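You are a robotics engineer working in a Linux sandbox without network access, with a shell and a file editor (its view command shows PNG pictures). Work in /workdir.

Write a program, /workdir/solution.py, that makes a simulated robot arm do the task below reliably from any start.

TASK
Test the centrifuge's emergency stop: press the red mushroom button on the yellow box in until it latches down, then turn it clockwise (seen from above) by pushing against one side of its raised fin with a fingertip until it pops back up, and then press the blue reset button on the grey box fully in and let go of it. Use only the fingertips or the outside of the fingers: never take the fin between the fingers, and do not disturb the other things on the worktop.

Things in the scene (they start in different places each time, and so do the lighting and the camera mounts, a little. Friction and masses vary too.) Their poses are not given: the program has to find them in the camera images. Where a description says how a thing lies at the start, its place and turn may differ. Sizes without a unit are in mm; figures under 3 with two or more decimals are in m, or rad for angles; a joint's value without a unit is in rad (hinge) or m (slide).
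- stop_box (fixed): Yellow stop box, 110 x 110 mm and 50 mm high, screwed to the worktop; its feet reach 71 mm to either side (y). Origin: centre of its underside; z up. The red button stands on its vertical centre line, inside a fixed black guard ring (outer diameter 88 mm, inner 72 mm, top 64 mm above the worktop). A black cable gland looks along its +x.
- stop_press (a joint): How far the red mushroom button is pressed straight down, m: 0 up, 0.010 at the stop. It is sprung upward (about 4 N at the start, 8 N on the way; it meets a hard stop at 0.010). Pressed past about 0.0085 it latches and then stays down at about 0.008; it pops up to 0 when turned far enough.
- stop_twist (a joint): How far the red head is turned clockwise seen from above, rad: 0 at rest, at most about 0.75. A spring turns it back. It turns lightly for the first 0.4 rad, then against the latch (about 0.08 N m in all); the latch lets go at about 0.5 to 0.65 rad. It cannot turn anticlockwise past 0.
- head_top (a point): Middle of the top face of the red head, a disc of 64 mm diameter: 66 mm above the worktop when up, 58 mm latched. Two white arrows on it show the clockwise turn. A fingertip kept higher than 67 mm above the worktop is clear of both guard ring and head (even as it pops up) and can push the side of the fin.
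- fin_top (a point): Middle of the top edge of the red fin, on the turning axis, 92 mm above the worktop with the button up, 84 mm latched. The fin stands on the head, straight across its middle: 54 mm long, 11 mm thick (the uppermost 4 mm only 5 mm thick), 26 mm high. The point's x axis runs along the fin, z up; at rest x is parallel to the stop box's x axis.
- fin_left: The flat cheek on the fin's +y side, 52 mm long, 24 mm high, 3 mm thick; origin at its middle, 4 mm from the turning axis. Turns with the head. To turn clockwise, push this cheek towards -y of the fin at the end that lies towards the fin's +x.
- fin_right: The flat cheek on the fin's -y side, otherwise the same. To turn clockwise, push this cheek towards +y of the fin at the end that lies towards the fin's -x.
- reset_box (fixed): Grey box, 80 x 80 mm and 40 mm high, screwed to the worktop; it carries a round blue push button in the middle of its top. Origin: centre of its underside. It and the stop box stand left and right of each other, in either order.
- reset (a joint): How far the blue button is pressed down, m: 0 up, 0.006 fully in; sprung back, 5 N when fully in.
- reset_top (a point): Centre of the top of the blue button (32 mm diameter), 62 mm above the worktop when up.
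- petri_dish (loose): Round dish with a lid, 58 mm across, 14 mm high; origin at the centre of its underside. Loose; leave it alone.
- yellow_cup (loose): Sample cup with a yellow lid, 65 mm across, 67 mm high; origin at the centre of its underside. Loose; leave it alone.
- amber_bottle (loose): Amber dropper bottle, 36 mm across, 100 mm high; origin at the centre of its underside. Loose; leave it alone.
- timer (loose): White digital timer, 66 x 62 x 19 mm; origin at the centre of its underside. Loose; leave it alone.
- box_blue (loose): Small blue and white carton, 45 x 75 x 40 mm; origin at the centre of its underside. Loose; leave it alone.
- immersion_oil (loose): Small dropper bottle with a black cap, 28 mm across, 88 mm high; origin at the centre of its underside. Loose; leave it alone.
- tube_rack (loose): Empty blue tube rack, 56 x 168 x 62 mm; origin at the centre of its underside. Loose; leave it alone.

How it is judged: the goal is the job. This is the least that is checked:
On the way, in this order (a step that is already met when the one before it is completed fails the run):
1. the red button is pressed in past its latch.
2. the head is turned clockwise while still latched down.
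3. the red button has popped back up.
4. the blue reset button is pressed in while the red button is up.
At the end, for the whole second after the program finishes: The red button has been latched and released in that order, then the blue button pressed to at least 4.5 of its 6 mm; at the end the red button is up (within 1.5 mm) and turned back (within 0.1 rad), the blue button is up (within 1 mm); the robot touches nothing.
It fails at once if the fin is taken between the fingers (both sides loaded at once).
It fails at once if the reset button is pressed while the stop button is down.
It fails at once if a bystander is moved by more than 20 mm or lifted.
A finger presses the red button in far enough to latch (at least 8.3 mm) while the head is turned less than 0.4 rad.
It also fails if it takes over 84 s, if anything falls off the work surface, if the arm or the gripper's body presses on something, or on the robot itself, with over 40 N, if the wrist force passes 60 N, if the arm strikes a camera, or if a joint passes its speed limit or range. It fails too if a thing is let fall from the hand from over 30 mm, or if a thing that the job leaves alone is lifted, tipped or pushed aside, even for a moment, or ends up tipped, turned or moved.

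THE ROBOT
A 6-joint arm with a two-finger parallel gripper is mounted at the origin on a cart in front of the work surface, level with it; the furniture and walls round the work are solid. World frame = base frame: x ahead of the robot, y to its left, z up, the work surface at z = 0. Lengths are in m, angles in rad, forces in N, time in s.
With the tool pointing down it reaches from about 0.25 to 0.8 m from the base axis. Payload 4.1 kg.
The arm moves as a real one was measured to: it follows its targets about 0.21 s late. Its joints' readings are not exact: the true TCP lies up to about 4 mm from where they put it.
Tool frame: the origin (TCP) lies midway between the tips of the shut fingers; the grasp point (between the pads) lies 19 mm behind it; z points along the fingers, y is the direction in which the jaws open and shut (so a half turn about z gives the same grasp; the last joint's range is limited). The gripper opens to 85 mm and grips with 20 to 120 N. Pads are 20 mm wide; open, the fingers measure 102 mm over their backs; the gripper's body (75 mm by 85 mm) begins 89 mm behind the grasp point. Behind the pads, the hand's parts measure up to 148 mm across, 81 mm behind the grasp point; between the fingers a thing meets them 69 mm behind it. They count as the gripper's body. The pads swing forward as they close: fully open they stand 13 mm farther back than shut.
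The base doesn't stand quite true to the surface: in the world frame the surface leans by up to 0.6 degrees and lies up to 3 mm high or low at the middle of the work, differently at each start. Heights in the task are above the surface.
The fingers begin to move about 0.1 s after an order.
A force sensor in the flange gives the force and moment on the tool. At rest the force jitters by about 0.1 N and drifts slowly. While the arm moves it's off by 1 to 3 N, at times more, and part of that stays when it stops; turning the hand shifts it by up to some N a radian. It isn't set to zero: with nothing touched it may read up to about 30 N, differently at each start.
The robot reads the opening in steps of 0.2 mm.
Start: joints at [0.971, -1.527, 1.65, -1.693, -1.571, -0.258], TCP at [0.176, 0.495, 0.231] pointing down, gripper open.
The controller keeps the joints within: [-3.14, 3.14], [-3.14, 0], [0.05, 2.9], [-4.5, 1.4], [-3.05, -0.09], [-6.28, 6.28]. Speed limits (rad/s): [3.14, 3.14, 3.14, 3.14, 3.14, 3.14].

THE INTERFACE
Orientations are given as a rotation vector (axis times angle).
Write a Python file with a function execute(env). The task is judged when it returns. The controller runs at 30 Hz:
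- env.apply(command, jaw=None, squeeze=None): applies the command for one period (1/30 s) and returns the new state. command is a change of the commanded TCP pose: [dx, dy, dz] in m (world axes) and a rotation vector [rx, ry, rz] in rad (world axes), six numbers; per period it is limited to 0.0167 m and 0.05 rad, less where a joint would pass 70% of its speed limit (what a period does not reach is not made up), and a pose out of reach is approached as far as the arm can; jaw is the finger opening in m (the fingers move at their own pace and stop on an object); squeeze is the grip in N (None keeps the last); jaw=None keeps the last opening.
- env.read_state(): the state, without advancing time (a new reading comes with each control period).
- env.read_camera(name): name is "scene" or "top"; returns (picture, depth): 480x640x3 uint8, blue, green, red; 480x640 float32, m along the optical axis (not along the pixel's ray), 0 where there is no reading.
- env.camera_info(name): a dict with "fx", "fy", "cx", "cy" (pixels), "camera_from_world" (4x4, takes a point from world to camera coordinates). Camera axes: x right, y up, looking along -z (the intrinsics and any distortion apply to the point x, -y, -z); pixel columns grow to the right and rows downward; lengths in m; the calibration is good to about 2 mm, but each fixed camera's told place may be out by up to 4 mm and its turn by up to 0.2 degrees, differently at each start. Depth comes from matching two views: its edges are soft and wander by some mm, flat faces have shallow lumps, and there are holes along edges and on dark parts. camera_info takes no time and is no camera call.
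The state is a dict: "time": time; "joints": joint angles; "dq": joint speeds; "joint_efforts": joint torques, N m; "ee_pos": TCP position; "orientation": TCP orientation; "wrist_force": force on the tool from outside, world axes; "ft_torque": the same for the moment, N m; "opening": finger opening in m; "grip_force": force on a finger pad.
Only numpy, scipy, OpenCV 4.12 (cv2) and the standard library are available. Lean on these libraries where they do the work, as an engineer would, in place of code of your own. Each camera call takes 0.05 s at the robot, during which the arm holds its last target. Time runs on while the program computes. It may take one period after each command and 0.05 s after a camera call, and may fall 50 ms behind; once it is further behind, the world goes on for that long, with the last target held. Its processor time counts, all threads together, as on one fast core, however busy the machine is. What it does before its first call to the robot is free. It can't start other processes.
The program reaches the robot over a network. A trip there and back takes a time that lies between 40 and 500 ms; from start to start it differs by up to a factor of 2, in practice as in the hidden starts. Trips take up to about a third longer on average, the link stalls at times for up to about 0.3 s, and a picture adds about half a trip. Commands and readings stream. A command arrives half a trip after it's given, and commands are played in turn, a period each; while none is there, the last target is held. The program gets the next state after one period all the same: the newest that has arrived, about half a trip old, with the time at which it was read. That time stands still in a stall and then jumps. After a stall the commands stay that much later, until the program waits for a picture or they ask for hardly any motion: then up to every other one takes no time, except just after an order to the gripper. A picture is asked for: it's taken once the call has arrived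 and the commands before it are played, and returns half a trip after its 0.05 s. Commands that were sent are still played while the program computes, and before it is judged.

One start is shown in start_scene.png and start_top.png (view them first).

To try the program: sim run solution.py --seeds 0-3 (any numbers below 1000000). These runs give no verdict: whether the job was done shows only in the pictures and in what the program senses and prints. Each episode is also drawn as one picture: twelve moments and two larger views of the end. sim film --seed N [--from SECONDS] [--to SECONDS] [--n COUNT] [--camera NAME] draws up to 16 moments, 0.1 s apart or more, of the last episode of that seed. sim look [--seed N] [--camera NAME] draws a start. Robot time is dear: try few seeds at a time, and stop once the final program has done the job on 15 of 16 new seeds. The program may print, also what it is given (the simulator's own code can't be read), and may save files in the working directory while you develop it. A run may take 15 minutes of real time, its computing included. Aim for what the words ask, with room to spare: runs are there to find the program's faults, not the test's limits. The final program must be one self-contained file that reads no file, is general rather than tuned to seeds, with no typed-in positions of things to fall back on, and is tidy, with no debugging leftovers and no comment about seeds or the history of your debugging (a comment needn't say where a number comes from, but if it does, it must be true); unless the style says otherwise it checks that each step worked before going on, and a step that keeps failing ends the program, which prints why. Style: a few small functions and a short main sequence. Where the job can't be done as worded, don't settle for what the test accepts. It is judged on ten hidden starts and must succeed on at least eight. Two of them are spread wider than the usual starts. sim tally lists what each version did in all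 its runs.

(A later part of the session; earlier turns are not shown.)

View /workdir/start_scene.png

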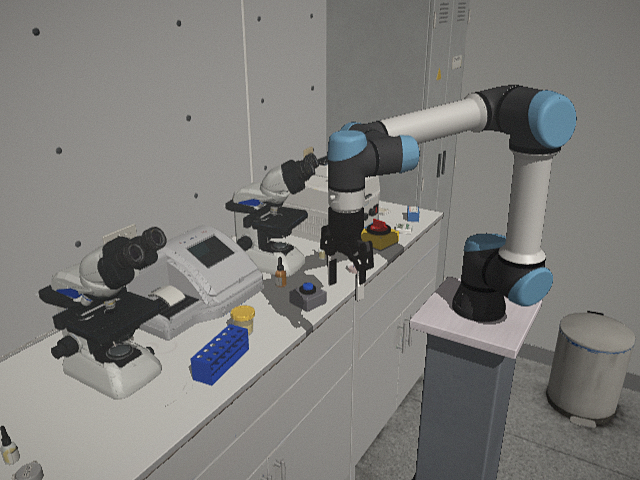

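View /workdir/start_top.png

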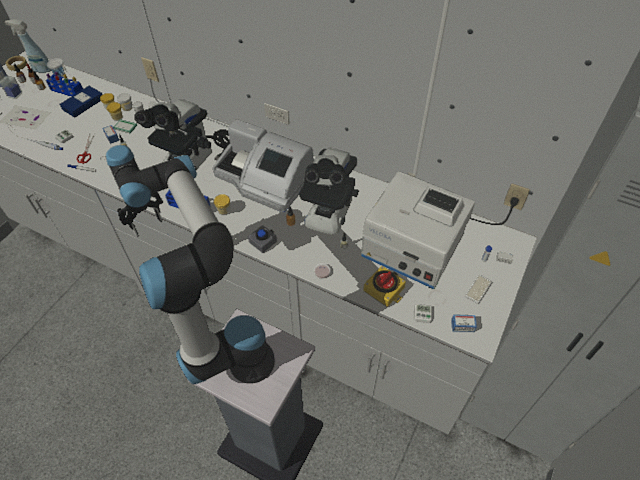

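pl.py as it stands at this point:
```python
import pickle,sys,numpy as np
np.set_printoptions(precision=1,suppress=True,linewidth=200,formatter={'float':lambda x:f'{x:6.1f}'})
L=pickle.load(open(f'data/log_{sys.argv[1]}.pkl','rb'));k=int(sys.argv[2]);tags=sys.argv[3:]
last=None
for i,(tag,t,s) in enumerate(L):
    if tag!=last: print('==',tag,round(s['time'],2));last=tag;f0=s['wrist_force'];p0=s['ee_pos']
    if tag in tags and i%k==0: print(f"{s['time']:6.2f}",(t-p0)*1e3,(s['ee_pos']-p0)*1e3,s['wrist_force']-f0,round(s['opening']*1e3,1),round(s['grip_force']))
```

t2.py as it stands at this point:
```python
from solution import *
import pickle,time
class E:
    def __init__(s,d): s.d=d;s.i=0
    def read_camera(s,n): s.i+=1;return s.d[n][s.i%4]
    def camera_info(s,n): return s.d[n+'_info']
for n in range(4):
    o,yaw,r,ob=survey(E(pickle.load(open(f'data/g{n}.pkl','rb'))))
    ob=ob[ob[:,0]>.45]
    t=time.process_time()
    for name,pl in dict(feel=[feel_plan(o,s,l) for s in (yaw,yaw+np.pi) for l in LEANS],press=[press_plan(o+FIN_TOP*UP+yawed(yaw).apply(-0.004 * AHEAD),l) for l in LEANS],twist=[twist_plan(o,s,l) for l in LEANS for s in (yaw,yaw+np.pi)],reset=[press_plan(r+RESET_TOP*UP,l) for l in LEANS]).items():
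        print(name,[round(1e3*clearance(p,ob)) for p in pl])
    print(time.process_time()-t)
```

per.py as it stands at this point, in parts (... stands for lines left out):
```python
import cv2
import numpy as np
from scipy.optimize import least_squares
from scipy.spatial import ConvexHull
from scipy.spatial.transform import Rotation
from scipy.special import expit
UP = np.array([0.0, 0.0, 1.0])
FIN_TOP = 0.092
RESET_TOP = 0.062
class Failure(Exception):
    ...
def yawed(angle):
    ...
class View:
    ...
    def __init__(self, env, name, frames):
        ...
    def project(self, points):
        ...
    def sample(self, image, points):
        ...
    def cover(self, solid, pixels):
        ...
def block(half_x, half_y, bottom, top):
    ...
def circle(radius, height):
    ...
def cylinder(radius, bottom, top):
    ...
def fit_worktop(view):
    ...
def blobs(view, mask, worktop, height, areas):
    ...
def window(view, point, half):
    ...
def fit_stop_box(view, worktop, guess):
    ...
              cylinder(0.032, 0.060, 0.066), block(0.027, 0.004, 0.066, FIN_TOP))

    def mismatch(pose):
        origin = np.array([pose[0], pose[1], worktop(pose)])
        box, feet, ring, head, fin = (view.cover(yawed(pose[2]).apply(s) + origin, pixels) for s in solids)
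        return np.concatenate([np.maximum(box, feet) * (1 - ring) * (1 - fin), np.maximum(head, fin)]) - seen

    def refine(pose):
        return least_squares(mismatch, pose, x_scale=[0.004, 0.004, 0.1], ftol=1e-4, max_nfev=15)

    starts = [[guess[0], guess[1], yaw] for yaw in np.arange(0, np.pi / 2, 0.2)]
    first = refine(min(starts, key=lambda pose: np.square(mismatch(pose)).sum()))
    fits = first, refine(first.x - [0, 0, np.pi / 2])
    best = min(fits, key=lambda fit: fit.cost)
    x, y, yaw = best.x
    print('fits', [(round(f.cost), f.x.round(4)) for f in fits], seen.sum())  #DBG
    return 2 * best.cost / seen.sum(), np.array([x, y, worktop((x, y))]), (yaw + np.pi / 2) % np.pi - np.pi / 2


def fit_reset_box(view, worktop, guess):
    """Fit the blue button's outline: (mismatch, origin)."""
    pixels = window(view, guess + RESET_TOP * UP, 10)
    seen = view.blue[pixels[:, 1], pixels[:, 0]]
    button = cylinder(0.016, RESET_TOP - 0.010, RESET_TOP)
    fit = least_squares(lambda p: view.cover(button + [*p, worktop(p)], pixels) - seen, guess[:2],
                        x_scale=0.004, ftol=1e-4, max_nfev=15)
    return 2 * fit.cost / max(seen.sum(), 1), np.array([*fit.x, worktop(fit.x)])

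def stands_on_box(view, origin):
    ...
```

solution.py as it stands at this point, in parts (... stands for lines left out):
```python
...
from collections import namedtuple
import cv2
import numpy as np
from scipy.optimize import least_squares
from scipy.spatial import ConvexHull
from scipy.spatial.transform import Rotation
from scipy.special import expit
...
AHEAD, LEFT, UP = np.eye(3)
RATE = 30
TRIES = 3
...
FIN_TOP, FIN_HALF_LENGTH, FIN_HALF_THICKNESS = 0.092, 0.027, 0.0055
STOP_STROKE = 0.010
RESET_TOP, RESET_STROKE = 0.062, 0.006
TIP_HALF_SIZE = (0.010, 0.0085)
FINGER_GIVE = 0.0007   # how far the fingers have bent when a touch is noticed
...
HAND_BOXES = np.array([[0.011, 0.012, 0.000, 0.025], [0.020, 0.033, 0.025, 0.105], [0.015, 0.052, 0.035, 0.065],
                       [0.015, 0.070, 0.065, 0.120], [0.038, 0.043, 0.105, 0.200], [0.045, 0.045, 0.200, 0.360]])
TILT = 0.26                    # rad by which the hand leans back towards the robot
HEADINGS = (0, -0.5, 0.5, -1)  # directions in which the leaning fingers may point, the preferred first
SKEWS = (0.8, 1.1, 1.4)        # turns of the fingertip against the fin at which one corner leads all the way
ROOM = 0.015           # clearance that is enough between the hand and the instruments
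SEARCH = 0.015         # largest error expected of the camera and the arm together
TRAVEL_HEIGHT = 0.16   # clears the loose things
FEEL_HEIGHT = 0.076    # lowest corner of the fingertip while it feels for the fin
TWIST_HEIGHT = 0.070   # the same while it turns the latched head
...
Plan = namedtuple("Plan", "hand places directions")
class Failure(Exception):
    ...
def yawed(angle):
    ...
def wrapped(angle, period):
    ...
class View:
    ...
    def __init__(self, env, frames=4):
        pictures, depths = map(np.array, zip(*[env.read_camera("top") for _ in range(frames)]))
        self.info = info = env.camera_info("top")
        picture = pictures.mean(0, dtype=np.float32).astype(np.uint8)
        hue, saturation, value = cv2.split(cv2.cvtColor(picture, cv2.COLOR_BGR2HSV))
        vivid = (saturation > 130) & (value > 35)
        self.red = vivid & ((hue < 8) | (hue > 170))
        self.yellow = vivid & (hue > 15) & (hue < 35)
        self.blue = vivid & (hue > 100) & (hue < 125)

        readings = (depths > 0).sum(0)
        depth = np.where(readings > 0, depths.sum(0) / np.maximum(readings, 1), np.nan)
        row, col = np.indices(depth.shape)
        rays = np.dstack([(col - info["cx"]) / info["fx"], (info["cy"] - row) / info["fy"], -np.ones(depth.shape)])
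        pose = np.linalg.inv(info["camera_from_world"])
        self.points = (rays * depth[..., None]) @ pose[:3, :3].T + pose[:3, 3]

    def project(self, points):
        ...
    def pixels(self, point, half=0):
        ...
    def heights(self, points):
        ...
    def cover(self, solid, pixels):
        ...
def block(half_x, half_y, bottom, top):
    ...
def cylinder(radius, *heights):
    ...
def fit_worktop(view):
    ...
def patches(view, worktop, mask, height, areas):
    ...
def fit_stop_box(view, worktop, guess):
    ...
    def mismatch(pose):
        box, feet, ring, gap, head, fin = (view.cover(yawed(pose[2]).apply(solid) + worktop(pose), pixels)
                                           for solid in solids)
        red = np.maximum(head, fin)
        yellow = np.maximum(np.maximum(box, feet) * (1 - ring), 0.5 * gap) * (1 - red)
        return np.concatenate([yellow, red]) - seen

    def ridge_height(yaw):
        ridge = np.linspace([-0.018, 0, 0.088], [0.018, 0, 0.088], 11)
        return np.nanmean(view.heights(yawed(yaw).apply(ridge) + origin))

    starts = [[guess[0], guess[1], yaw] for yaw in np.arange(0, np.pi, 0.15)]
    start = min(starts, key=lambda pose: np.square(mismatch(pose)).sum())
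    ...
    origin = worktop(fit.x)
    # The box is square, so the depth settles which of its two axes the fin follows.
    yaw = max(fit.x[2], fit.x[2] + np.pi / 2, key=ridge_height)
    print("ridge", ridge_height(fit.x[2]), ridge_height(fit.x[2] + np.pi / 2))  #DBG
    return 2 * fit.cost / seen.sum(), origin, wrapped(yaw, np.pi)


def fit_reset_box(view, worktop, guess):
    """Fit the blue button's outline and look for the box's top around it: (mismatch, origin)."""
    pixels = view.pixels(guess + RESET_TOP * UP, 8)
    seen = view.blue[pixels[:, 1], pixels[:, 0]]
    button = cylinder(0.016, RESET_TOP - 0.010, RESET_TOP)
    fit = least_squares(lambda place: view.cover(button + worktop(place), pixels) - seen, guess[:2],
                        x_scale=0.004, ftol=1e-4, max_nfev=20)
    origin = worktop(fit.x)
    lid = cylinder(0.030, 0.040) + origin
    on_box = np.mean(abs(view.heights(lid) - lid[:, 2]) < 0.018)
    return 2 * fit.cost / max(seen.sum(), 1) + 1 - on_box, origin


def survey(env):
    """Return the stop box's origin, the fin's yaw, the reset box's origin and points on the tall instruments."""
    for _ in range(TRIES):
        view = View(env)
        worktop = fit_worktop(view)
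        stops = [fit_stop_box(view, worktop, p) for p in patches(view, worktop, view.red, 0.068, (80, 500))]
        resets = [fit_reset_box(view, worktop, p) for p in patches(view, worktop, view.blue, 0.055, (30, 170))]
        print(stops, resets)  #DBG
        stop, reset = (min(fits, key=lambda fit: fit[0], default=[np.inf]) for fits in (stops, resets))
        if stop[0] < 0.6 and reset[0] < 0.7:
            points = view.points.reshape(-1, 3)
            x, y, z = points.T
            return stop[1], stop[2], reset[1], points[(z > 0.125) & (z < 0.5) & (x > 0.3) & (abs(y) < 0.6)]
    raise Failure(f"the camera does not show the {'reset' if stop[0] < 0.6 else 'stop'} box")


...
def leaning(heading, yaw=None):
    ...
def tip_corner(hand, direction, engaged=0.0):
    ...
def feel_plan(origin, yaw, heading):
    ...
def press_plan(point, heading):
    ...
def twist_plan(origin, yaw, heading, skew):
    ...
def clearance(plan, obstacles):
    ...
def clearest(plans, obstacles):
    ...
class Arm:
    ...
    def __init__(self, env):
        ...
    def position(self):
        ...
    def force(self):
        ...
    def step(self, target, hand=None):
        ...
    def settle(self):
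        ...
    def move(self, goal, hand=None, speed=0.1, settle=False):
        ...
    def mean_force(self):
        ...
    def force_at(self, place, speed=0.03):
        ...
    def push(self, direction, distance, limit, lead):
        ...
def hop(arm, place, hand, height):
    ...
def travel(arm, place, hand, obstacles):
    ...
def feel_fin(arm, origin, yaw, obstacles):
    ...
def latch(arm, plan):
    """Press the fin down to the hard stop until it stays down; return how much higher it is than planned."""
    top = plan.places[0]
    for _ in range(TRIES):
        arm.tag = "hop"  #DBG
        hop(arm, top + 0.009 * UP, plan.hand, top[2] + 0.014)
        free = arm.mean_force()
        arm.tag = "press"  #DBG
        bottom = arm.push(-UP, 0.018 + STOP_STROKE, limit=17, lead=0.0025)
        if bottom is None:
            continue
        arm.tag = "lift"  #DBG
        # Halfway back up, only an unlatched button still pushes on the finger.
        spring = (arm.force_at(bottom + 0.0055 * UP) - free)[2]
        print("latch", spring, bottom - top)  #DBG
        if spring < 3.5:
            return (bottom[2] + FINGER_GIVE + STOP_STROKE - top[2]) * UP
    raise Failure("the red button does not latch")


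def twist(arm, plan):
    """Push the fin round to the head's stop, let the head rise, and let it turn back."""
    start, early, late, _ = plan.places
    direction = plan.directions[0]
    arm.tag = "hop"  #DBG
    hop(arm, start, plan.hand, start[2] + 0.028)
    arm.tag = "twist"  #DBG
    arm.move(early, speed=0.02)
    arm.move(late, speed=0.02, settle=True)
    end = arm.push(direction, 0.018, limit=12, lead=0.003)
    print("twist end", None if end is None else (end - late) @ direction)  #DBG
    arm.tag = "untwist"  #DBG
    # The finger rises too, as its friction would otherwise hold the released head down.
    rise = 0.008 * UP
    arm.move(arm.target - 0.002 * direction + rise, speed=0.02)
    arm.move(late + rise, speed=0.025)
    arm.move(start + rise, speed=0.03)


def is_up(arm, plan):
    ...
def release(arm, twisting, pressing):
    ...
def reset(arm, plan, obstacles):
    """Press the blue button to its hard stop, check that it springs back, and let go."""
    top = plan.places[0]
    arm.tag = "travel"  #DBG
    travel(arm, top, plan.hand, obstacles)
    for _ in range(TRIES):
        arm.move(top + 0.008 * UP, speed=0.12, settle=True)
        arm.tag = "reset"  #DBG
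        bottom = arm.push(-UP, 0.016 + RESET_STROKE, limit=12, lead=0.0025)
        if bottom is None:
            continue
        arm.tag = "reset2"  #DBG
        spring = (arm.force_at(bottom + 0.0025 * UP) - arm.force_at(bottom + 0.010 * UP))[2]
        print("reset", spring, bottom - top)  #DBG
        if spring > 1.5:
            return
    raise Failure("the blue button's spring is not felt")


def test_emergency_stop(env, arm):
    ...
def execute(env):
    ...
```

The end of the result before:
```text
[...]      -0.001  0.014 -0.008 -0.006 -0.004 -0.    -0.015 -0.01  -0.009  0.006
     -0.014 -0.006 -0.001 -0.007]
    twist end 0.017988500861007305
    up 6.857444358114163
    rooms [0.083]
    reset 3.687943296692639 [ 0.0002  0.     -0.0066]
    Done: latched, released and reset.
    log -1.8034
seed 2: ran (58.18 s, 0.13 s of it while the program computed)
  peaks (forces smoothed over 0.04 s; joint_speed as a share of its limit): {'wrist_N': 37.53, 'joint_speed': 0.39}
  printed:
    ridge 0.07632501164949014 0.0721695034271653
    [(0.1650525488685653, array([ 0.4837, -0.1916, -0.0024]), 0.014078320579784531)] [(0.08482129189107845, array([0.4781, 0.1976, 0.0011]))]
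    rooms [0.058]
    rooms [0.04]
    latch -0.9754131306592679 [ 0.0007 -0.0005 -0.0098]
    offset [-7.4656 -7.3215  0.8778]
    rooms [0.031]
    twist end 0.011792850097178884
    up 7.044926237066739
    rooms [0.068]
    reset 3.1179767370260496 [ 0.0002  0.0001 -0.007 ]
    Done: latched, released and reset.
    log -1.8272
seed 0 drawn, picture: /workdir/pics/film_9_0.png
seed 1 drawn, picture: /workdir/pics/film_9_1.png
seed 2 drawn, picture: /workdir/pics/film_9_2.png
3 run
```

```bash
cd /workdir; cat > pk.py <<'E'
import pickle,sys,numpy as np,itertools
for f in sys.argv[1:]:
    L=pickle.load(open(f'data/log_{f}.pkl','rb'));r=L[0][2]['wrist_force'];o=[]
    for tag,g in itertools.groupby(L,key=lambda x:x[0]):
        g=list(g);o.append(f"{tag}@{g[0][2]['time']:.1f}:{max(np.linalg.norm(x[2]['wrist_force']-r) for x in g):.0f}")
    print(f,*o)
E
python3 pk.py -1.7957 -1.8034 -1.8272; python3 pl.py -1.8034 3 twist untwist;  python3 pl.py -1.8272 3 untwist reset reset2 | grep -v ==
```

View /workdir/pics/film_9_0.png

```text
-1.7957 @0.0:7 travel@4.6:9 hop@5.6:10 cheek@8.2:9 hop@11.7:9 end@14.0:11 hop@16.8:9 press@18.9:23 lift@24.0:24 hop@25.2:9 twist@28.0:16 untwist@32.6:20 hop@34.6:9 check@37.1:12 travel@38.6:12 reset@43.3:20 reset2@46.8:32
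-1.8034 @0.0:6 travel@4.6:9 hop@7.0:10 cheek@9.6:21 hop@13.8:19 end@16.3:17 hop@19.1:14 press@21.1:23 lift@25.9:27 hop@26.8:10 twist@29.3:21 untwist@34.8:22 hop@37.1:10 check@39.4:14 travel@40.9:11 reset@45.6:22 reset2@48.9:39
-1.8272 @0.0:3 travel@5.3:3 hop@8.0:3 cheek@10.8:11 hop@15.7:11 end@18.3:14 hop@20.8:15 press@23.1:20 lift@29.1:27 hop@30.3:3 twist@33.2:17 untwist@38.6:20 hop@40.5:3 check@43.1:8 travel@44.6:7 reset@49.4:18 reset2@53.8:40
==  0.0
== travel 4.58
== hop 7.04
== cheek 9.58
== hop 13.84
== end 16.29
== hop 19.08
== press 21.05
== lift 25.93
== hop 26.8
== twist 29.29
 29.34 [   0.5   -0.3   -0.2] [   0.0   -0.0   -0.1] [  -0.1   -0.0   -0.1] 0.0 0
 29.46 [   1.5   -1.0   -0.2] [   0.0   -0.0   -0.2] [   0.2    0.0    0.2] 0.0 0
 29.55 [   3.0   -2.0   -0.2] [   0.0   -0.0   -0.2] [   0.1    0.2    0.2] 0.0 0
 29.65 [   4.7   -3.1   -0.2] [   0.2   -0.1   -0.2] [  -0.0    0.0   -0.0] 0.0 0
 29.74 [   6.2   -4.1   -0.2] [   0.5   -0.3   -0.2] [  -0.2    0.0   -0.1] 0.0 0
 29.85 [   7.2   -4.9   -0.2] [   1.4   -0.9   -0.2] [  -0.0   -0.1   -0.2] 0.0 0
 29.94 [   7.7   -5.2   -0.2] [   2.5   -1.7   -0.2] [  -0.3    0.1   -0.2] 0.0 0
 30.06 [   8.4   -5.7   -0.2] [   4.1   -2.8   -0.2] [  -0.5   -0.2    0.2] 0.0 0
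 30.12 [   9.9   -6.9   -0.2] [   5.1   -3.4   -0.2] [  -0.6    0.1    0.0] 0.0 0
 30.26 [  11.0   -7.7   -0.2] [   6.6   -4.4   -0.3] [  -1.0    1.0   -0.2] -0.0 0
 30.35 [  11.1   -7.8   -0.2] [   7.4   -4.9   -0.3] [  -0.7    1.1   -0.1] -0.0 0
 30.44 [  11.1   -7.8   -0.2] [   8.4   -5.6   -0.3] [  -0.1    1.6   -0.1] -0.0 0
 30.56 [  11.1   -7.8   -0.2] [   9.8   -6.7   -0.3] [  -0.4    1.5   -0.2] -0.0 1
 30.60 [  11.1   -7.8   -0.2] [  10.1   -6.9   -0.3] [  -0.2    1.6   -0.3] -0.0 1
 30.76 [  11.1   -7.8   -0.2] [  10.9   -7.5   -0.3] [  -0.5    1.5   -0.5] -0.0 1
 30.82 [  11.1   -7.8   -0.2] [  10.9   -7.6   -0.3] [  -0.6    1.4   -0.3] -0.0 1
 30.94 [  11.2   -8.0   -0.2] [  11.0   -7.6   -0.3] [  -0.6    1.5   -0.6] -0.0 1
 31.03 [  11.5   -8.8   -0.2] [  11.1   -7.6   -0.3] [  -0.5    1.3   -0.3] -0.0 1
 31.16 [  11.8   -9.5   -0.2] [  11.1   -7.7   -0.3] [  -0.5    1.3   -0.5] -0.0 1
 31.25 [  12.1  -10.3   -0.2] [  11.1   -7.7   -0.3] [  -0.3    1.6   -0.3] -0.0 1
 31.35 [  12.3  -10.8   -0.2] [  11.3   -8.1   -0.3] [  -0.3    1.6   -0.1] -0.0 1
 31.44 [  12.4  -11.2   -0.2] [  11.5   -8.6   -0.3] [   0.0    1.9   -0.0] -0.0 1
 31.55 [  12.7  -11.9   -0.2] [  11.8   -9.3   -0.3] [  -0.0    1.7   -0.2] -0.0 1
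 31.61 [  12.8  -12.3   -0.2] [  12.0   -9.6   -0.3] [  -0.3    1.8   -0.1] -0.0 1
 31.76 [  13.1  -13.0   -0.2] [  12.3  -10.4   -0.3] [   0.0    2.4   -0.4] -0.0 1
 31.86 [  13.3  -13.6   -0.2] [  12.5  -11.0   -0.3] [  -0.6    2.4   -0.2] -0.0 1
 31.94 [  13.5  -14.1   -0.2] [  12.6  -11.3   -0.3] [  -0.3    3.4   -0.4] -0.0 1
 32.06 [  13.7  -14.5   -0.2] [  12.9  -11.9   -0.3] [  -0.2    4.0    0.0] -0.0 2
 32.14 [  13.9  -15.0   -0.2] [  13.1  -12.3   -0.3] [  -0.0    4.4   -0.2] -0.0 2
 32.25 [  14.1  -15.7   -0.2] [  13.4  -12.9   -0.3] [   0.0    4.5    0.0] -0.0 2
 32.36 [  14.3  -16.1   -0.2] [  13.6  -13.4   -0.3] [   0.2    5.0    0.3] -0.0 2
 32.46 [  14.5  -16.6   -0.2] [  13.8  -13.8   -0.3] [   0.5    5.4    0.2] -0.0 2
 32.55 [  14.7  -17.1   -0.2] [  14.0  -14.3   -0.3] [   0.7    5.3    0.1] -0.0 2
 32.65 [  14.8  -17.6   -0.2] [  14.2  -14.8   -0.3] [   0.7    5.3    1.6] -0.0 2
 32.76 [  15.1  -18.3   -0.2] [  14.4  -15.7   -0.1] [  -1.7    3.6    3.1] -0.0 2
 32.85 [  15.3  -18.9   -0.2] [  14.6  -16.1   -0.1] [  -1.2    3.7    2.9] -0.0 2
 32.95 [  15.5  -19.4   -0.2] [  14.8  -16.6   -0.1] [  -1.2    4.0    3.2] -0.0 2
 33.02 [  15.7  -19.9   -0.2] [  14.9  -16.9   -0.1] [  -1.1    3.8    3.1] -0.0 2
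 33.16 [  15.9  -20.2   -0.2] [  15.3  -17.8   -0.0] [  -1.0    4.2    2.9] -0.0 2
 33.24 [  16.1  -21.0   -0.2] [  15.5  -18.2   -0.1] [  -0.9    4.1    3.1] -0.0 2
 33.34 [  16.4  -21.6   -0.2] [  15.7  -18.7   -0.0] [  -0.7    4.3    3.0] -0.0 2
 33.44 [  16.5  -22.0   -0.2] [  15.9  -19.3   -0.0] [  -0.7    4.5    2.6] -0.0 2
 33.55 [  16.8  -22.6   -0.2] [  16.1  -19.9   -0.1] [  -1.1    5.0    2.9] -0.0 2
 33.62 [  16.9  -23.0   -0.2] [  16.3  -20.2   -0.1] [  -1.6    5.3    3.3] -0.0 3
 33.76 [  17.1  -23.5   -0.2] [  16.5  -20.8   -0.1] [  -2.0    6.3    3.3] -0.0 3
 33.83 [  17.3  -23.9   -0.2] [  16.6  -21.1   -0.1] [  -2.3    6.9    3.4] -0.0 3
 33.96 [  17.5  -24.5   -0.2] [  16.8  -21.7   -0.2] [  -2.8    7.5    3.5] -0.0 4
 34.06 [  17.6  -24.9   -0.2] [  16.9  -22.1   -0.3] [  -3.0    8.2    3.7] -0.0 4
 34.15 [  17.8  -25.2   -0.2] [  17.1  -22.4   -0.3] [  -3.5    8.9    3.5] -0.0 5
 34.25 [  17.9  -25.6   -0.2] [  17.2  -22.8   -0.4] [  -4.1    9.4    3.9] -0.0 5
 34.36 [  18.0  -26.0   -0.2] [  17.3  -23.2   -0.4] [  -4.7    9.9    4.0] -0.0 5
 34.44 [  18.2  -26.3   -0.2] [  17.5  -23.5   -0.5] [  -5.1   10.5    4.2] -0.0 5
 34.55 [  18.3  -26.7   -0.2] [  17.6  -23.9   -0.5] [  -5.6   11.3    4.1] -0.0 6
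 34.65 [  18.4  -27.0   -0.2] [  17.7  -24.2   -0.6] [  -5.8   11.7    4.5] -0.0 6
 34.74 [  18.6  -27.3   -0.2] [  17.8  -24.5   -0.6] [  -6.3   12.4    4.0] -0.0 6
== untwist 34.83
 34.86 [  -0.4    0.2    0.7] [   0.0   -0.1   -0.0] [  -0.0    0.2    0.3] -0.0 7
 34.95 [  -0.5    0.5    1.8] [   0.1   -0.4   -0.1] [  -0.4    0.4    0.3] -0.0 7
 35.06 [  -0.6    0.8    3.5] [   0.1   -0.2   -0.1] [   0.3    0.2    0.0] -0.0 7
 35.16 [  -0.8    1.3    5.4] [  -0.3    0.7    0.1] [   1.0   -1.3   -0.4] -0.0 6
 35.20 [  -0.9    1.7    7.1] [  -0.4    0.9    0.3] [   1.3   -1.6   -0.7] -0.0 6
 35.36 [  -1.0    1.9    8.2] [  -1.0    1.8    1.4] [   3.1   -3.5   -9.5] -0.0 5
 35.44 [  -1.1    2.1    8.4] [  -1.4    2.3    2.2] [   4.8   -4.4  -12.3] -0.0 4
 35.54 [  -1.4    2.8    8.4] [  -1.5    2.6    3.8] [   5.5   -5.0  -11.9] -0.0 4
 35.65 [  -1.9    4.2    8.4] [  -1.5    2.9    5.4] [   5.6   -5.7  -11.4] -0.0 4
 35.76 [  -2.6    6.1    8.4] [  -1.6    3.1    6.6] [   5.8   -5.9  -10.7] -0.0 3
 35.86 [  -3.5    8.3    8.4] [  -1.7    3.5    7.1] [   6.1   -6.4  -10.1] -0.0 3
 35.95 [  -4.3   10.6    8.4] [  -1.9    4.2    7.5] [   6.7   -7.9   -8.6] -0.0 3
 36.02 [  -5.2   12.8    8.4] [  -2.2    5.0    7.7] [   6.9   -9.0   -7.6] -0.0 2
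 36.16 [  -5.9   14.7    8.4] [  -3.1    7.3    7.9] [   6.6   -9.2   -7.9] -0.0 2
 36.25 [  -6.5   16.2    8.4] [  -3.8    9.1    7.9] [   5.7   -9.7   -7.4] -0.0 2
 36.34 [  -6.7   16.9    8.4] [  -4.4   10.5    7.9] [   5.6  -10.7   -7.0] -0.0 1
 36.44 [  -7.0   17.1    8.4] [  -5.2   12.2    8.0] [   4.5  -11.9   -6.0] -0.0 1
 36.55 [  -8.3   18.1    8.4] [  -5.8   14.0    8.1] [   5.4  -12.8   -5.1] 0.0 0
 36.66 [ -10.4   19.5    8.4] [  -6.3   15.4    8.3] [   5.5  -13.3   -4.2] 0.0 0
 36.75 [ -12.7   21.1    8.4] [  -6.7   16.3    8.4] [   5.8  -13.3   -3.9] 0.0 0
 36.85 [ -15.0   22.7    8.4] [  -7.4   17.1    8.4] [   5.9  -13.4   -4.1] 0.0 0
 36.95 [ -16.8   24.0    8.4] [  -8.7   18.2    8.4] [   6.2  -13.7   -3.8] 0.0 0
 37.06 [ -17.8   24.7    8.4] [ -10.7   19.6    8.4] [   6.0  -13.4   -3.7] 0.0 0
== hop 37.12
== check 39.42
== travel 40.86
== reset 45.58
== reset2 48.92
 38.67 [  -0.2   -0.2    0.4] [   0.1    0.1    0.0] [  -0.5   -0.6    0.1] 0.0 8
 38.77 [  -0.3   -0.5    1.8] [   0.1    0.2   -0.0] [  -1.2   -1.2    0.3] 0.0 9
 38.88 [  -0.6   -0.9    3.6] [   0.2    0.4   -0.0] [  -2.1   -2.0    0.3] 0.0 9
 38.98 [  -0.8   -1.3    5.4] [   0.2    0.3   -0.0] [  -1.5   -1.4    0.1] 0.0 9
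 39.06 [  -1.0   -1.6    7.0] [  -0.1   -0.1    0.0] [   0.7    1.4   -0.8] 0.0 7
 39.17 [  -1.1   -1.8    7.8] [  -0.4   -0.6    0.5] [   3.3    4.4   -1.1] 0.0 5
 39.26 [  -1.3   -2.1    7.9] [  -0.6   -0.9    1.2] [   6.0    5.5   -6.5] 0.0 4
 39.36 [  -2.0   -3.4    7.9] [  -1.1   -0.9    2.2] [   8.8    5.4   -9.7] 0.0 3
 39.44 [  -3.2   -5.3    7.9] [  -1.2   -1.2    3.5] [   9.1    5.9   -9.8] 0.0 3
 39.56 [  -4.4   -7.4    7.9] [  -1.4   -1.6    5.4] [   9.0    6.2   -9.9] 0.0 2
 39.67 [  -5.5   -9.1    7.9] [  -1.5   -1.9    6.7] [   9.3    6.3   -9.6] 0.0 2
 39.77 [  -6.1  -10.1    7.9] [  -1.8   -2.3    7.2] [   9.6    6.6   -9.3] 0.0 2
 39.87 [  -6.1  -10.6    7.9] [  -2.2   -3.2    7.5] [  10.3    7.3   -8.9] -0.0 2
 39.97 [  -6.0  -12.1    7.9] [  -2.9   -4.8    7.7] [  11.0    7.6   -7.6] -0.0 1
 40.07 [  -5.8  -14.6    7.9] [  -3.8   -6.5    7.9] [  12.3    8.0   -5.7] -0.0 1
 40.15 [  -5.7  -17.5    7.9] [  -4.6   -7.8    8.0] [  12.5    9.2   -4.7] -0.0 0
 40.27 [  -5.5  -20.2    7.9] [  -5.4   -9.3    8.0] [  12.5    9.5   -4.4] -0.0 0
 40.38 [  -5.4  -22.4    7.9] [  -5.8  -10.6    8.0] [  12.8   10.4   -4.4] -0.0 0
 40.48 [  -5.3  -23.6    7.9] [  -5.8  -12.3    8.0] [  12.1   10.4   -4.5] -0.0 0
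 49.44 [   0.1   -0.0   -0.3] [   0.0    0.0    0.0] [   0.0    0.0    0.0] 0.0 0
 49.57 [   0.1   -0.0   -0.3] [   0.1    0.0   -0.2] [   0.2   -0.2    0.4] 0.0 0
 49.62 [   0.1   -0.0   -0.5] [   0.1   -0.0   -0.2] [  -0.1   -0.1    0.0] 0.0 0
 49.73 [   0.1   -0.0   -1.3] [   0.1    0.0   -0.2] [   0.0    0.1   -0.0] 0.0 0
 49.86 [   0.1   -0.0   -2.1] [   0.1   -0.0   -0.2] [  -0.0    0.1    0.2] 0.0 0
 49.98 [   0.1   -0.0   -2.7] [   0.1   -0.0   -0.2] [  -0.1    0.0    0.0] 0.0 0
 50.05 [   0.1   -0.0   -2.7] [   0.1   -0.0   -0.3] [  -0.0   -0.0    0.1] 0.0 0
 50.17 [   0.1   -0.0   -2.9] [   0.1    0.0   -0.5] [  -0.0    0.1    0.1] 0.0 0
 50.28 [   0.1   -0.0   -3.5] [   0.1    0.0   -1.2] [   0.1    0.1    0.4] 0.0 0
 50.37 [   0.1   -0.0   -4.1] [   0.1    0.0   -1.8] [  -0.0    0.3    0.5] 0.0 0
 50.47 [   0.1   -0.0   -4.7] [   0.1    0.0   -2.3] [   0.2    0.3    0.6] 0.0 0
 50.58 [   0.1   -0.0   -5.0] [   0.1    0.0   -2.6] [  -0.1    0.4    0.8] 0.0 0
 50.67 [   0.1   -0.0   -5.3] [   0.1    0.0   -3.0] [   0.1   -0.2    0.2] 0.0 0
 50.77 [   0.1   -0.0   -5.8] [   0.1    0.0   -3.5] [   0.2    0.4    0.6] 0.0 0
 50.88 [   0.1   -0.0   -6.3] [   0.1    0.0   -4.0] [   0.4    0.3    0.4] 0.0 0
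 50.98 [   0.1   -0.0   -6.9] [   0.1   -0.0   -4.5] [   0.1    0.4    0.6] 0.0 0
 51.05 [   0.1   -0.0   -7.2] [   0.1    0.0   -4.8] [   0.2    0.4    0.8] 0.0 0
 51.17 [   0.1   -0.0   -7.6] [   0.1    0.0   -5.2] [   0.1    0.7    0.5] 0.0 0
 51.28 [   0.1   -0.0   -8.1] [   0.1    0.0   -5.7] [   0.1    0.6    0.4] 0.0 0
 51.38 [   0.1   -0.0   -8.6] [   0.1   -0.0   -6.2] [  -0.0    0.4    0.5] 0.0 0
 51.48 [   0.1   -0.0   -9.0] [   0.1    0.0   -6.7] [   0.3    0.2    0.9] 0.0 0
 51.54 [   0.1   -0.0   -9.3] [   0.1    0.0   -7.0] [   0.6    0.3    0.7] 0.0 0
 51.65 [   0.1   -0.0   -9.8] [   0.1    0.0   -7.5] [   0.4   -0.1    0.8] 0.0 0
 51.75 [   0.1   -0.0  -10.3] [   0.1    0.0   -7.9] [   0.0    0.2    0.6] 0.0 0
 51.85 [   0.1   -0.0  -10.7] [   0.1    0.0   -8.4] [   0.1    0.2    0.3] 0.0 0
 51.96 [   0.1   -0.0  -11.2] [   0.1    0.0   -8.8] [  -0.5    0.1    2.3] -0.0 1
 52.07 [   0.1   -0.0  -11.6] [   0.1    0.0   -9.2] [  -0.3    0.3    2.2] -0.0 1
 52.13 [   0.1   -0.0  -11.9] [   0.1    0.0   -9.5] [  -0.2    0.1    2.5] -0.0 1
 52.23 [   0.1   -0.0  -12.2] [   0.1    0.0   -9.9] [  -0.7    0.1    3.0] -0.0 1
 52.36 [   0.1   -0.0  -12.9] [   0.1    0.0  -10.4] [  -0.8   -0.1    3.0] -0.0 1
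 52.44 [   0.1   -0.0  -13.1] [   0.2    0.0  -10.8] [  -1.0    0.3    3.0] -0.0 1
 52.56 [   0.1   -0.0  -13.6] [   0.2    0.0  -11.2] [  -1.1    0.1    3.3] -0.0 1
 52.62 [   0.1   -0.0  -13.9] [   0.2    0.0  -11.5] [  -1.1   -0.1    3.1] -0.0 1
 52.73 [   0.1   -0.0  -14.2] [   0.2    0.0  -11.8] [  -1.5   -0.3    3.6] -0.0 2
 52.84 [   0.1   -0.0  -14.7] [   0.2    0.0  -12.3] [  -1.7   -0.3    3.8] -0.0 2
 52.96 [   0.1   -0.0  -15.1] [   0.2    0.0  -12.8] [  -2.1   -0.2    4.2] -0.0 2
 53.03 [   0.1   -0.0  -15.4] [   0.2    0.0  -13.1] [  -1.8   -0.5    4.1] -0.0 2
 53.14 [   0.1   -0.0  -15.9] [   0.2    0.0  -13.5] [  -2.2   -0.0    4.5] -0.0 2
 53.26 [   0.1   -0.0  -16.3] [   0.2    0.0  -14.0] [  -2.3   -0.1    4.6] -0.0 2
 53.36 [   0.1   -0.0  -16.7] [   0.2    0.0  -14.3] [  -2.5   -0.2    4.8] -0.0 2
 53.48 [   0.1   -0.0  -17.1] [   0.2    0.0  -14.7] [  -2.6   -0.3    4.5] -0.0 2
 53.57 [   0.1   -0.0  -17.4] [   0.2    0.1  -15.0] [  -4.1   -0.1    7.1] -0.0 4
 53.65 [   0.1   -0.0  -17.6] [   0.3    0.1  -15.2] [  -6.6   -0.3   11.3] -0.0 6
 53.77 [  -0.3   -0.1    0.2] [   0.0    0.0    0.0] [   0.0    0.0    0.0] 0.0 9
 53.87 [  -0.2   -0.1    1.1] [   0.1    0.0   -0.2] [  -3.1   -1.0    5.2] 0.0 12
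 53.97 [  -0.1   -0.0    2.1] [   0.1    0.0   -0.3] [  -6.5   -1.5   10.7] 0.0 14
 54.04 [  -0.1   -0.0    2.7] [   0.2    0.1   -0.4] [  -8.7   -1.9   14.1] 0.0 16
 54.17 [  -0.1   -0.0    2.7] [   0.0    0.0   -0.1] [  -2.9   -1.3    2.6] 0.0 10
 54.27 [  -0.1   -0.0    2.7] [  -0.1   -0.0    0.4] [   5.6    0.4  -10.8] -0.0 4
 54.36 [  -0.1   -0.0    2.7] [  -0.2   -0.0    0.9] [   7.7    0.4  -13.6] -0.0 2
 54.46 [  -0.1   -0.0    2.7] [  -0.2   -0.0    1.8] [   7.8    0.8  -14.4] -0.0 2
 54.53 [  -0.1   -0.0    2.7] [  -0.1    0.0    2.2] [   7.7    0.4  -14.7] -0.0 2
 54.67 [  -0.1   -0.0    2.7] [  -0.1    0.0    2.6] [   8.0    0.3  -14.8] -0.0 2
 54.77 [  -0.1   -0.0    2.7] [  -0.1    0.0    2.7] [   7.7    0.5  -14.9] -0.0 2
 54.86 [  -0.1   -0.0    3.2] [  -0.1    0.0    2.7] [   8.1    0.6  -15.0] -0.0 2
 54.95 [  -0.1   -0.0    5.5] [  -0.1    0.0    2.8] [   7.7    0.6  -14.9] -0.0 2
 55.01 [  -0.1   -0.0    8.2] [  -0.1    0.0    2.8] [   7.6    0.5  -14.7] -0.0 2
 55.17 [  -0.1   -0.0   10.0] [  -0.1    0.0    2.8] [   7.9    0.5  -14.8] -0.0 2
 55.26 [  -0.1   -0.0   10.2] [  -0.1    0.0    2.9] [   7.8    0.6  -15.1] -0.0 2
 55.36 [  -0.1   -0.0   10.2] [  -0.1    0.0    3.7] [   8.1    0.7  -15.5] -0.0 1
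 55.48 [  -0.1   -0.0   10.2] [  -0.2   -0.0    5.5] [   9.2    0.9  -17.0] -0.0 1
 55.58 [  -0.1   -0.0   10.2] [  -0.1    0.0    7.2] [  11.2    0.7  -18.7] 0.0 0
 55.65 [  -0.1   -0.0   10.2] [  -0.1   -0.0    8.4] [  10.8    1.2  -18.6] 0.0 0
 55.76 [  -0.1   -0.0   10.2] [  -0.1   -0.0    9.5] [  10.8    1.1  -18.5] 0.0 0
 55.86 [  -0.1   -0.0   10.2] [  -0.1   -0.0    9.9] [  11.0    1.0  -17.9] 0.0 0
 55.86 [  -0.1   -0.0   10.2] [  -0.1   -0.0    9.9] [  11.0    1.0  -17.9] 0.0 0
 56.02 [  -0.8   -0.0   13.1] [  -0.1   -0.0   10.1] [  10.9    0.9  -18.2] 0.0 0
 56.17 [  -3.2   -0.0   21.8] [  -0.1   -0.0   10.2] [  10.7    0.9  -18.4] 0.0 0
 56.27 [  -5.5   -0.0   30.5] [  -0.1   -0.0   10.2] [  10.6    1.0  -18.4] 0.0 0
 56.36 [  -7.8   -0.0   39.2] [  -0.1   -0.0   10.2] [  10.9    1.1  -18.4] 0.0 0
 56.40 [ -10.1   -0.0   47.9] [  -0.1   -0.0   10.2] [  11.0    0.9  -18.7] 0.0 0
```

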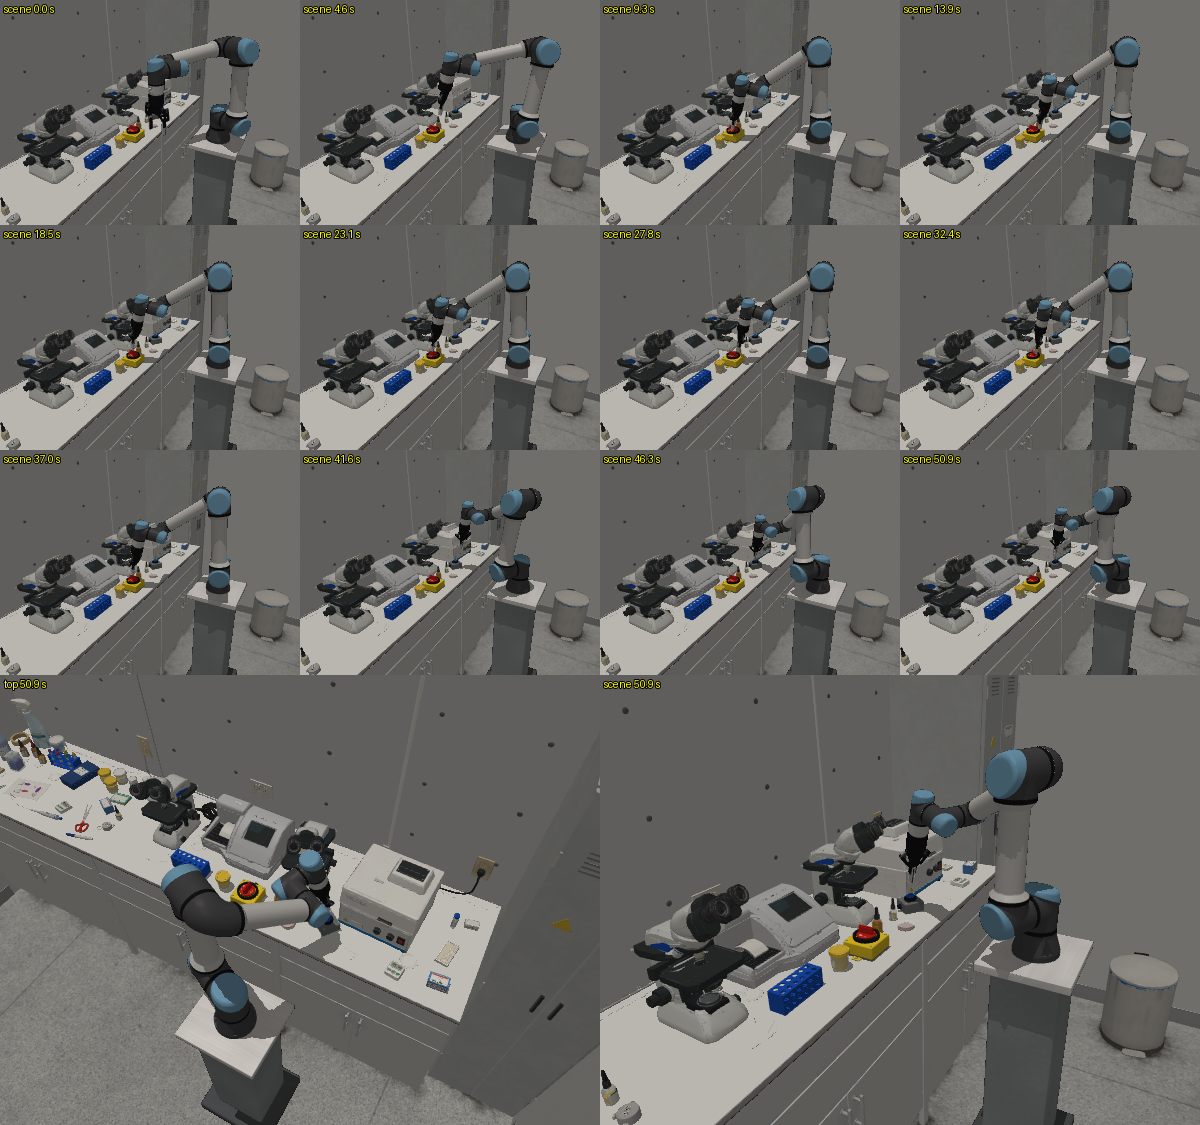

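```bash
cd /workdir; cat > t4.py <<'E'
exec(open('t2.py').read().split('for n in')[0])
import solution as S
d=pickle.load(open('data/g1.pkl','rb'))
v0=View(E(d));w=fit_worktop(v0)
def costs(view,guess):
    pixels = view.pixels(guess + 0.04 * UP, 26)
    seen = np.concatenate([mask[pixels[:, 1], pixels[:, 0]] for mask in (view.yellow, view.red)])
    solids = (block(0.053, 0.053, 0, 0.048), block(0.012, 0.071, 0, 0.004), cylinder(0.044, 0.050, 0.064),
              cylinder(0.036, 0.063), cylinder(0.032, 0.060, 0.066), block(FIN_HALF_LENGTH, 0.004, 0.066, 0.090))
    def mismatch(pose):
        box, feet, ring, gap, head, fin = (view.cover(yawed(pose[2]).apply(solid) + w(pose), pixels) for solid in solids)
        red = np.maximum(head, fin)
        yellow = np.maximum(np.maximum(box, feet) * (1 - ring), 0.5 * gap) * (1 - red)
        return np.concatenate([yellow, red]) - seen
    starts = [[guess[0], guess[1], yaw] for yaw in np.arange(0, np.pi, 0.15)]
    start = min(starts, key=lambda pose: np.square(mismatch(pose)).sum())
    f = least_squares(mismatch, start, x_scale=[0.004, 0.004, 0.1], ftol=1e-4, max_nfev=20)
    g = least_squares(mismatch, f.x+[0,0,np.pi/2], x_scale=[0.004, 0.004, 0.1], ftol=1e-4, max_nfev=20)
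    return f.x[:2].round(3),round(wrapped(f.x[2],np.pi),2),round(f.cost),round(g.cost),round(2*f.cost/seen.sum(),2)
for i in range(3,27):
    im=cv2.imread(f'pics/look_{i}.png');d['top']=[(im,d['top'][0][1])]*4
    v=View(E(d));n,l,st,c=cv2.connectedComponentsWithStats(v.red.astype(np.uint8));k=1+np.argmax(st[1:,4])
    g=least_squares(lambda p:v.project(w(p)+.07*UP)-c[k],[.5,0]).x
    n2,l2,st2,c2=cv2.connectedComponentsWithStats(v.blue.astype(np.uint8))
    print(i+9,st[k,4],costs(v,w(g)),[a for a,cc in zip(st2[1:,4],c2[1:]) if a>25 and 230<cc[0]<450 and 200<cc[1]<330])
for n in range(4):
    v=View(E(pickle.load(open(f'data/g{n}.pkl','rb'))));w=fit_worktop(v);m,o,yaw=fit_stop_box(v,w,next(patches(v,w,v.red,.068,(80,500))))
    for h in (.075,.082,.088):
      for L in (.018,.024):
        print(h,L,[round(1e3*np.nanmean(v.heights(yawed(y).apply(np.linspace([-L,0,h],[L,0,h],21))+o)),1) for y in (yaw,yaw+np.pi/2)],end='; ')
    print()
E
python3 t4.py
```

```text
12 182 (array([ 0.519, -0.068]), 0.58, 80, 98, 0.22) [55, 151]
13 205 (array([ 0.491, -0.228]), -0.79, 58, 81, 0.15) [46, 115]
14 224 (array([ 0.464, -0.329]), 0.26, 76, 104, 0.18) [60, 147]
15 160 (array([0.448, 0.242]), -0.08, 86, 104, 0.25) [90, 62]
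16 185 (array([0.479, 0.045]), -0.03, 66, 86, 0.18) [150, 67, 52]
17 188 (array([0.454, 0.185]), 0.01, 65, 89, 0.17) [89, 50]
18 181 (array([ 0.516, -0.107]), -0.47, 73, 96, 0.19) [54, 140]
19 212 (array([ 0.466, -0.286]), 0.51, 80, 98, 0.2) [47, 79, 58]
20 213 (array([ 0.486, -0.175]), 0.21, 61, 84, 0.16) [64, 70]
21 144 (array([0.459, 0.225]), -0.57, 99, 119, 0.32) [117, 60, 35]
22 185 (array([0.448, 0.175]), -0.17, 72, 92, 0.19) [145, 69]
23 210 (array([ 0.48 , -0.221]), -0.35, 66, 89, 0.16) [50, 134, 65]
24 206 (array([ 0.478, -0.191]), 0.0, 61, 81, 0.16) [48, 33]
25 177 (array([0.486, 0.098]), 0.12, 62, 80, 0.19) [91, 50]
26 183 (array([ 0.521, -0.049]), 0.57, 61, 79, 0.18) [50, 129]
27 181 (array([0.486, 0.271]), 0.31, 95, 111, 0.25) [58, 147]
28 180 (array([0.447, 0.299]), 0.76, 85, 104, 0.24) [160, 64]
29 182 (array([0.453, 0.192]), -0.1, 97, 117, 0.24) [146, 66]
30 194 (array([ 0.471, -0.06 ]), 0.47, 65, 86, 0.19) [51, 148]
31 217 (array([ 0.475, -0.194]), 0.32, 71, 92, 0.19) [59, 144]
32 194 (array([ 0.486, -0.002]), -0.06, 57, 77, 0.15) [57, 155]
33 198 (array([ 0.421, -0.125]), 0.02, 82, 99, 0.21) [58, 151]
34 174 (array([0.464, 0.252]), -0.01, 71, 91, 0.21) [47]
35 130 (array([0.494, 0.272]), 0.06, 112, 126, 0.39) [79, 53]
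ridge 0.07813627255262863 0.07140929707285588
0.075 0.018 [80.7, 71.7]; 0.075 0.024 [79.8, 69.2]; 0.082 0.018 [80.6, 69.7]; 0.082 0.024 [79.4, 67.2]; 0.088 0.018 [78.5, 71.5]; 0.088 0.024 [77.5, 68.6]; 
ridge 0.08175520573165652 0.07393817333581955
0.075 0.018 [86.4, 77.0]; 0.075 0.024 [85.4, 74.5]; 0.082 0.018 [84.9, 76.6]; 0.082 0.024 [84.0, 73.3]; 0.088 0.018 [81.1, 74.2]; 0.088 0.024 [80.1, 70.5]; 
ridge 0.08093285020152004 0.06829014106919168
0.075 0.018 [79.1, 71.2]; 0.075 0.024 [78.1, 69.3]; 0.082 0.018 [83.3, 69.7]; 0.082 0.024 [81.6, 66.9]; 0.088 0.018 [81.0, 68.9]; 0.088 0.024 [78.9, 66.4]; 
ridge 0.07517443734566708 0.06919671734169519
0.075 0.018 [71.4, 69.3]; 0.075 0.024 [71.4, 67.9]; 0.082 0.018 [74.9, 69.9]; 0.082 0.024 [72.5, 67.3]; 0.088 0.018 [75.1, 69.0]; 0.088 0.024 [73.3, 66.9];
```

```bash
cd /workdir; python3 - <<'E'
s=open('solution.py').read()
def rep(a,b):
    global s
    assert a in s,a
    s=s.replace(a,b)
rep('''        self.blue = vivid & (hue > 100) & (hue < 125)
''','''        blue = (vivid & (hue > 100) & (hue < 125)).astype(np.uint8)
        self.blue = cv2.morphologyEx(blue, cv2.MORPH_OPEN, np.ones((3, 3), np.uint8)) > 0  # drops thin stripes
''')
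a=s.index('    def ridge_height');b=s.index('def fit_reset_box')
s=s[:a]+'''    def refine(pose):
        return least_squares(mismatch, pose, x_scale=[0.004, 0.004, 0.1], ftol=1e-4, max_nfev=20)

    def doubt(fit):
        """The box is square, so the height measured along the fin helps to tell its two axes apart."""
        ridge = yawed(fit.x[2]).apply(np.linspace([-0.024, 0, 0.082], [0.024, 0, 0.082], 21)) + worktop(fit.x)
        print("doubt", fit.cost, np.nanmean(view.heights(ridge)))  #DBG
        return fit.cost - 2000 * np.nanmean(view.heights(ridge))

    starts = [[guess[0], guess[1], yaw] for yaw in np.arange(0, np.pi, 0.15)]
    first = refine(min(starts, key=lambda pose: np.square(mismatch(pose)).sum()))
    fit = min(first, refine(first.x + [0, 0, np.pi / 2]), key=doubt)
    return 2 * fit.cost / seen.sum(), worktop(fit.x), wrapped(fit.x[2], np.pi)


'''+s[b:]
rep('stop[0] < 0.6 and reset[0] < 0.7','max(stop[0], reset[0]) < WORST_FIT')
rep("stop[0] < 0.6 else","stop[0] < WORST_FIT else")
rep('TRIES = 3\n','TRIES = 3\nWORST_FIT = 0.7  # largest mismatch at which a thing counts as recognised\n')
rep('(30, 170)','(25, 250)')
a=s.index('    # The finger rises too');b=s.index('def is_up')
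s=s[:a]+'''    arm.move(late, speed=0.012)
    arm.move(start, speed=0.03)


'''+s[b:]
rep("to the head's stop, let the head rise, and let it turn back.","to the head's stop, then back away slowly so that the head turns back.")
rep('0.018, limit=12, lead=0.003','0.018, limit=10, lead=0.003')
rep('limit=12, lead=0.0025','limit=9, lead=0.0018')
rep('top + 0.008 * UP, speed=0.12','top + 0.007 * UP, speed=0.12')
rep('limit=17, lead=0.0025','limit=16, lead=0.0025')
open('solution.py','w').write(s)
E
python3 -c "
exec(open('t2.py').read().split('for n in')[0])
for n in range(4): survey(E(pickle.load(open(f'data/g{n}.pkl','rb'))))"; sim run solution.py --seeds 13,26,28
```

```text
doubt 64.2306825318045 0.0794413251200702
doubt 86.97592653209512 0.06734848810736307
[(0.17597447268987534, array([ 0.5378, -0.1076,  0.0001]), 0.9139355543581913)] [(1.3738064741457439, array([0.4557, 0.4642, 0.0007])), (0.06437095389629022, array([0.4516, 0.1967, 0.0002]))]
doubt 89.95521099912412 0.08404266627910709
doubt 110.54442686947544 0.07340589655772305
[(0.23425836197688574, array([0.4926, 0.2454, 0.0039]), -0.0010654634418021391)] [(1.4104177199126156, array([0.5092, 0.4772, 0.0054])), (0.08430738557116335, array([ 0.5213, -0.1094,  0.0018]))]
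doubt 70.45102857902657 0.08164205273258232
doubt 90.98657026593567 0.06703587087136496
[(0.17246273825955097, array([ 0.4587, -0.2603, -0.0019]), -0.2502652328810182)] [(1.3240259664402725, array([ 0.4947,  0.4959, -0.0003])), (0.07340340464445427, array([ 0.4715,  0.2775, -0.0009]))]
doubt 66.14679769344448 0.07248749575780551
doubt 85.26998460328329 0.06710274767920235
[(0.16939000689742506, array([ 0.4839, -0.1916, -0.0026]), 0.014568670399250472)] [(0.08599174195201598, array([0.4792, 0.1982, 0.0006]))]
seed 13: ran (56.44 s, 0.21 s of it while the program computed)
  peaks (forces smoothed over 0.04 s; joint_speed as a share of its limit): {'wrist_N': 25.7, 'joint_speed': 0.33}
  printed:
    doubt 61.34032436066143 0.07962460940561054
    doubt 84.83966167508369 0.07202343940732492
    [(0.1578901527944953, array([ 0.4595, -0.2367,  0.0001]), -0.7822969943611704)] [(0.1797036082373631, array([0.4822, 0.2571, 0.0016]))]
    rooms [0.03]
    rooms [0.051]
    latch -0.841646680823751 [ 0.0006 -0.0005 -0.0101]
    offset [-6.0462 -4.3929  0.5542]
    rooms [0.075]
    twist end 0.010794075197012908
    up 7.283013255561238
    rooms [0.081]
    reset 3.9976826341460296 [ 0.0001  0.0001 -0.0064]
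    Done: latched, released and reset.
    log -1.8120
seed 26: ran (54.55 s, 0.19 s of it while the program computed)
  peaks (forces smoothed over 0.04 s; joint_speed as a share of its limit): {'wrist_N': 23.89, 'joint_speed': 0.45}
  printed:
    doubt 57.203620019089826 0.08081980473264057
    doubt 76.14111916739022 0.07037197690494568
    [(0.166774402388017, array([ 0.4986, -0.0729,  0.002 ]), 0.575291476386806)] [(0.13432744549982656, array([0.5154, 0.2186, 0.0018]))]
    rooms [0.036]
    rooms [0.028]
    latch -0.2756139818987857 [ 0.0008 -0.0003 -0.0138]
    offset [ 6.8612 -5.1691 -3.0999]
    rooms [0.038]
    twist end 0.012695762046353273
    up 7.730947601924868
    rooms [0.045]
    reset 3.6500374992984237 [ 0.0001  0.     -0.0069]
    Done: latched, released and reset.
    log -1.8280
seed 28: ran (56.35 s, 0.2 s of it while the program computed)
  peaks (forces smoothed over 0.04 s; joint_speed as a share of its limit): {'wrist_N': 23.12, 'joint_speed': 0.35}
  printed:
    doubt 83.53733378195255 0.08921335523786546
    doubt 102.25093409812672 0.0800762205147535
    [(0.23631494704937073, array([0.4499, 0.2855, 0.0112]), 0.7271180384373759)] [(0.22347060083801906, array([ 0.4181, -0.2442,  0.0095]))]
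    rooms [0.016]
    rooms [0.058]
    latch -0.9402758889573608 [ 0.0009  0.0003 -0.0182]
    offset [ 9.7636 -7.388  -7.5166]
    rooms [0.059]
    twist end 0.012975663881872209
    up 7.328470721844694
    rooms [0.077]
    reset 3.5759724303427056 [ 0.0001 -0.0001 -0.0054]
    Done: latched, released and reset.
    log -1.8063
seed 13 drawn, picture: /workdir/pics/film_12_13.png
seed 26 drawn, picture: /workdir/pics/film_12_26.png
seed 28 drawn, picture: /workdir/pics/film_12_28.png
3 run
```

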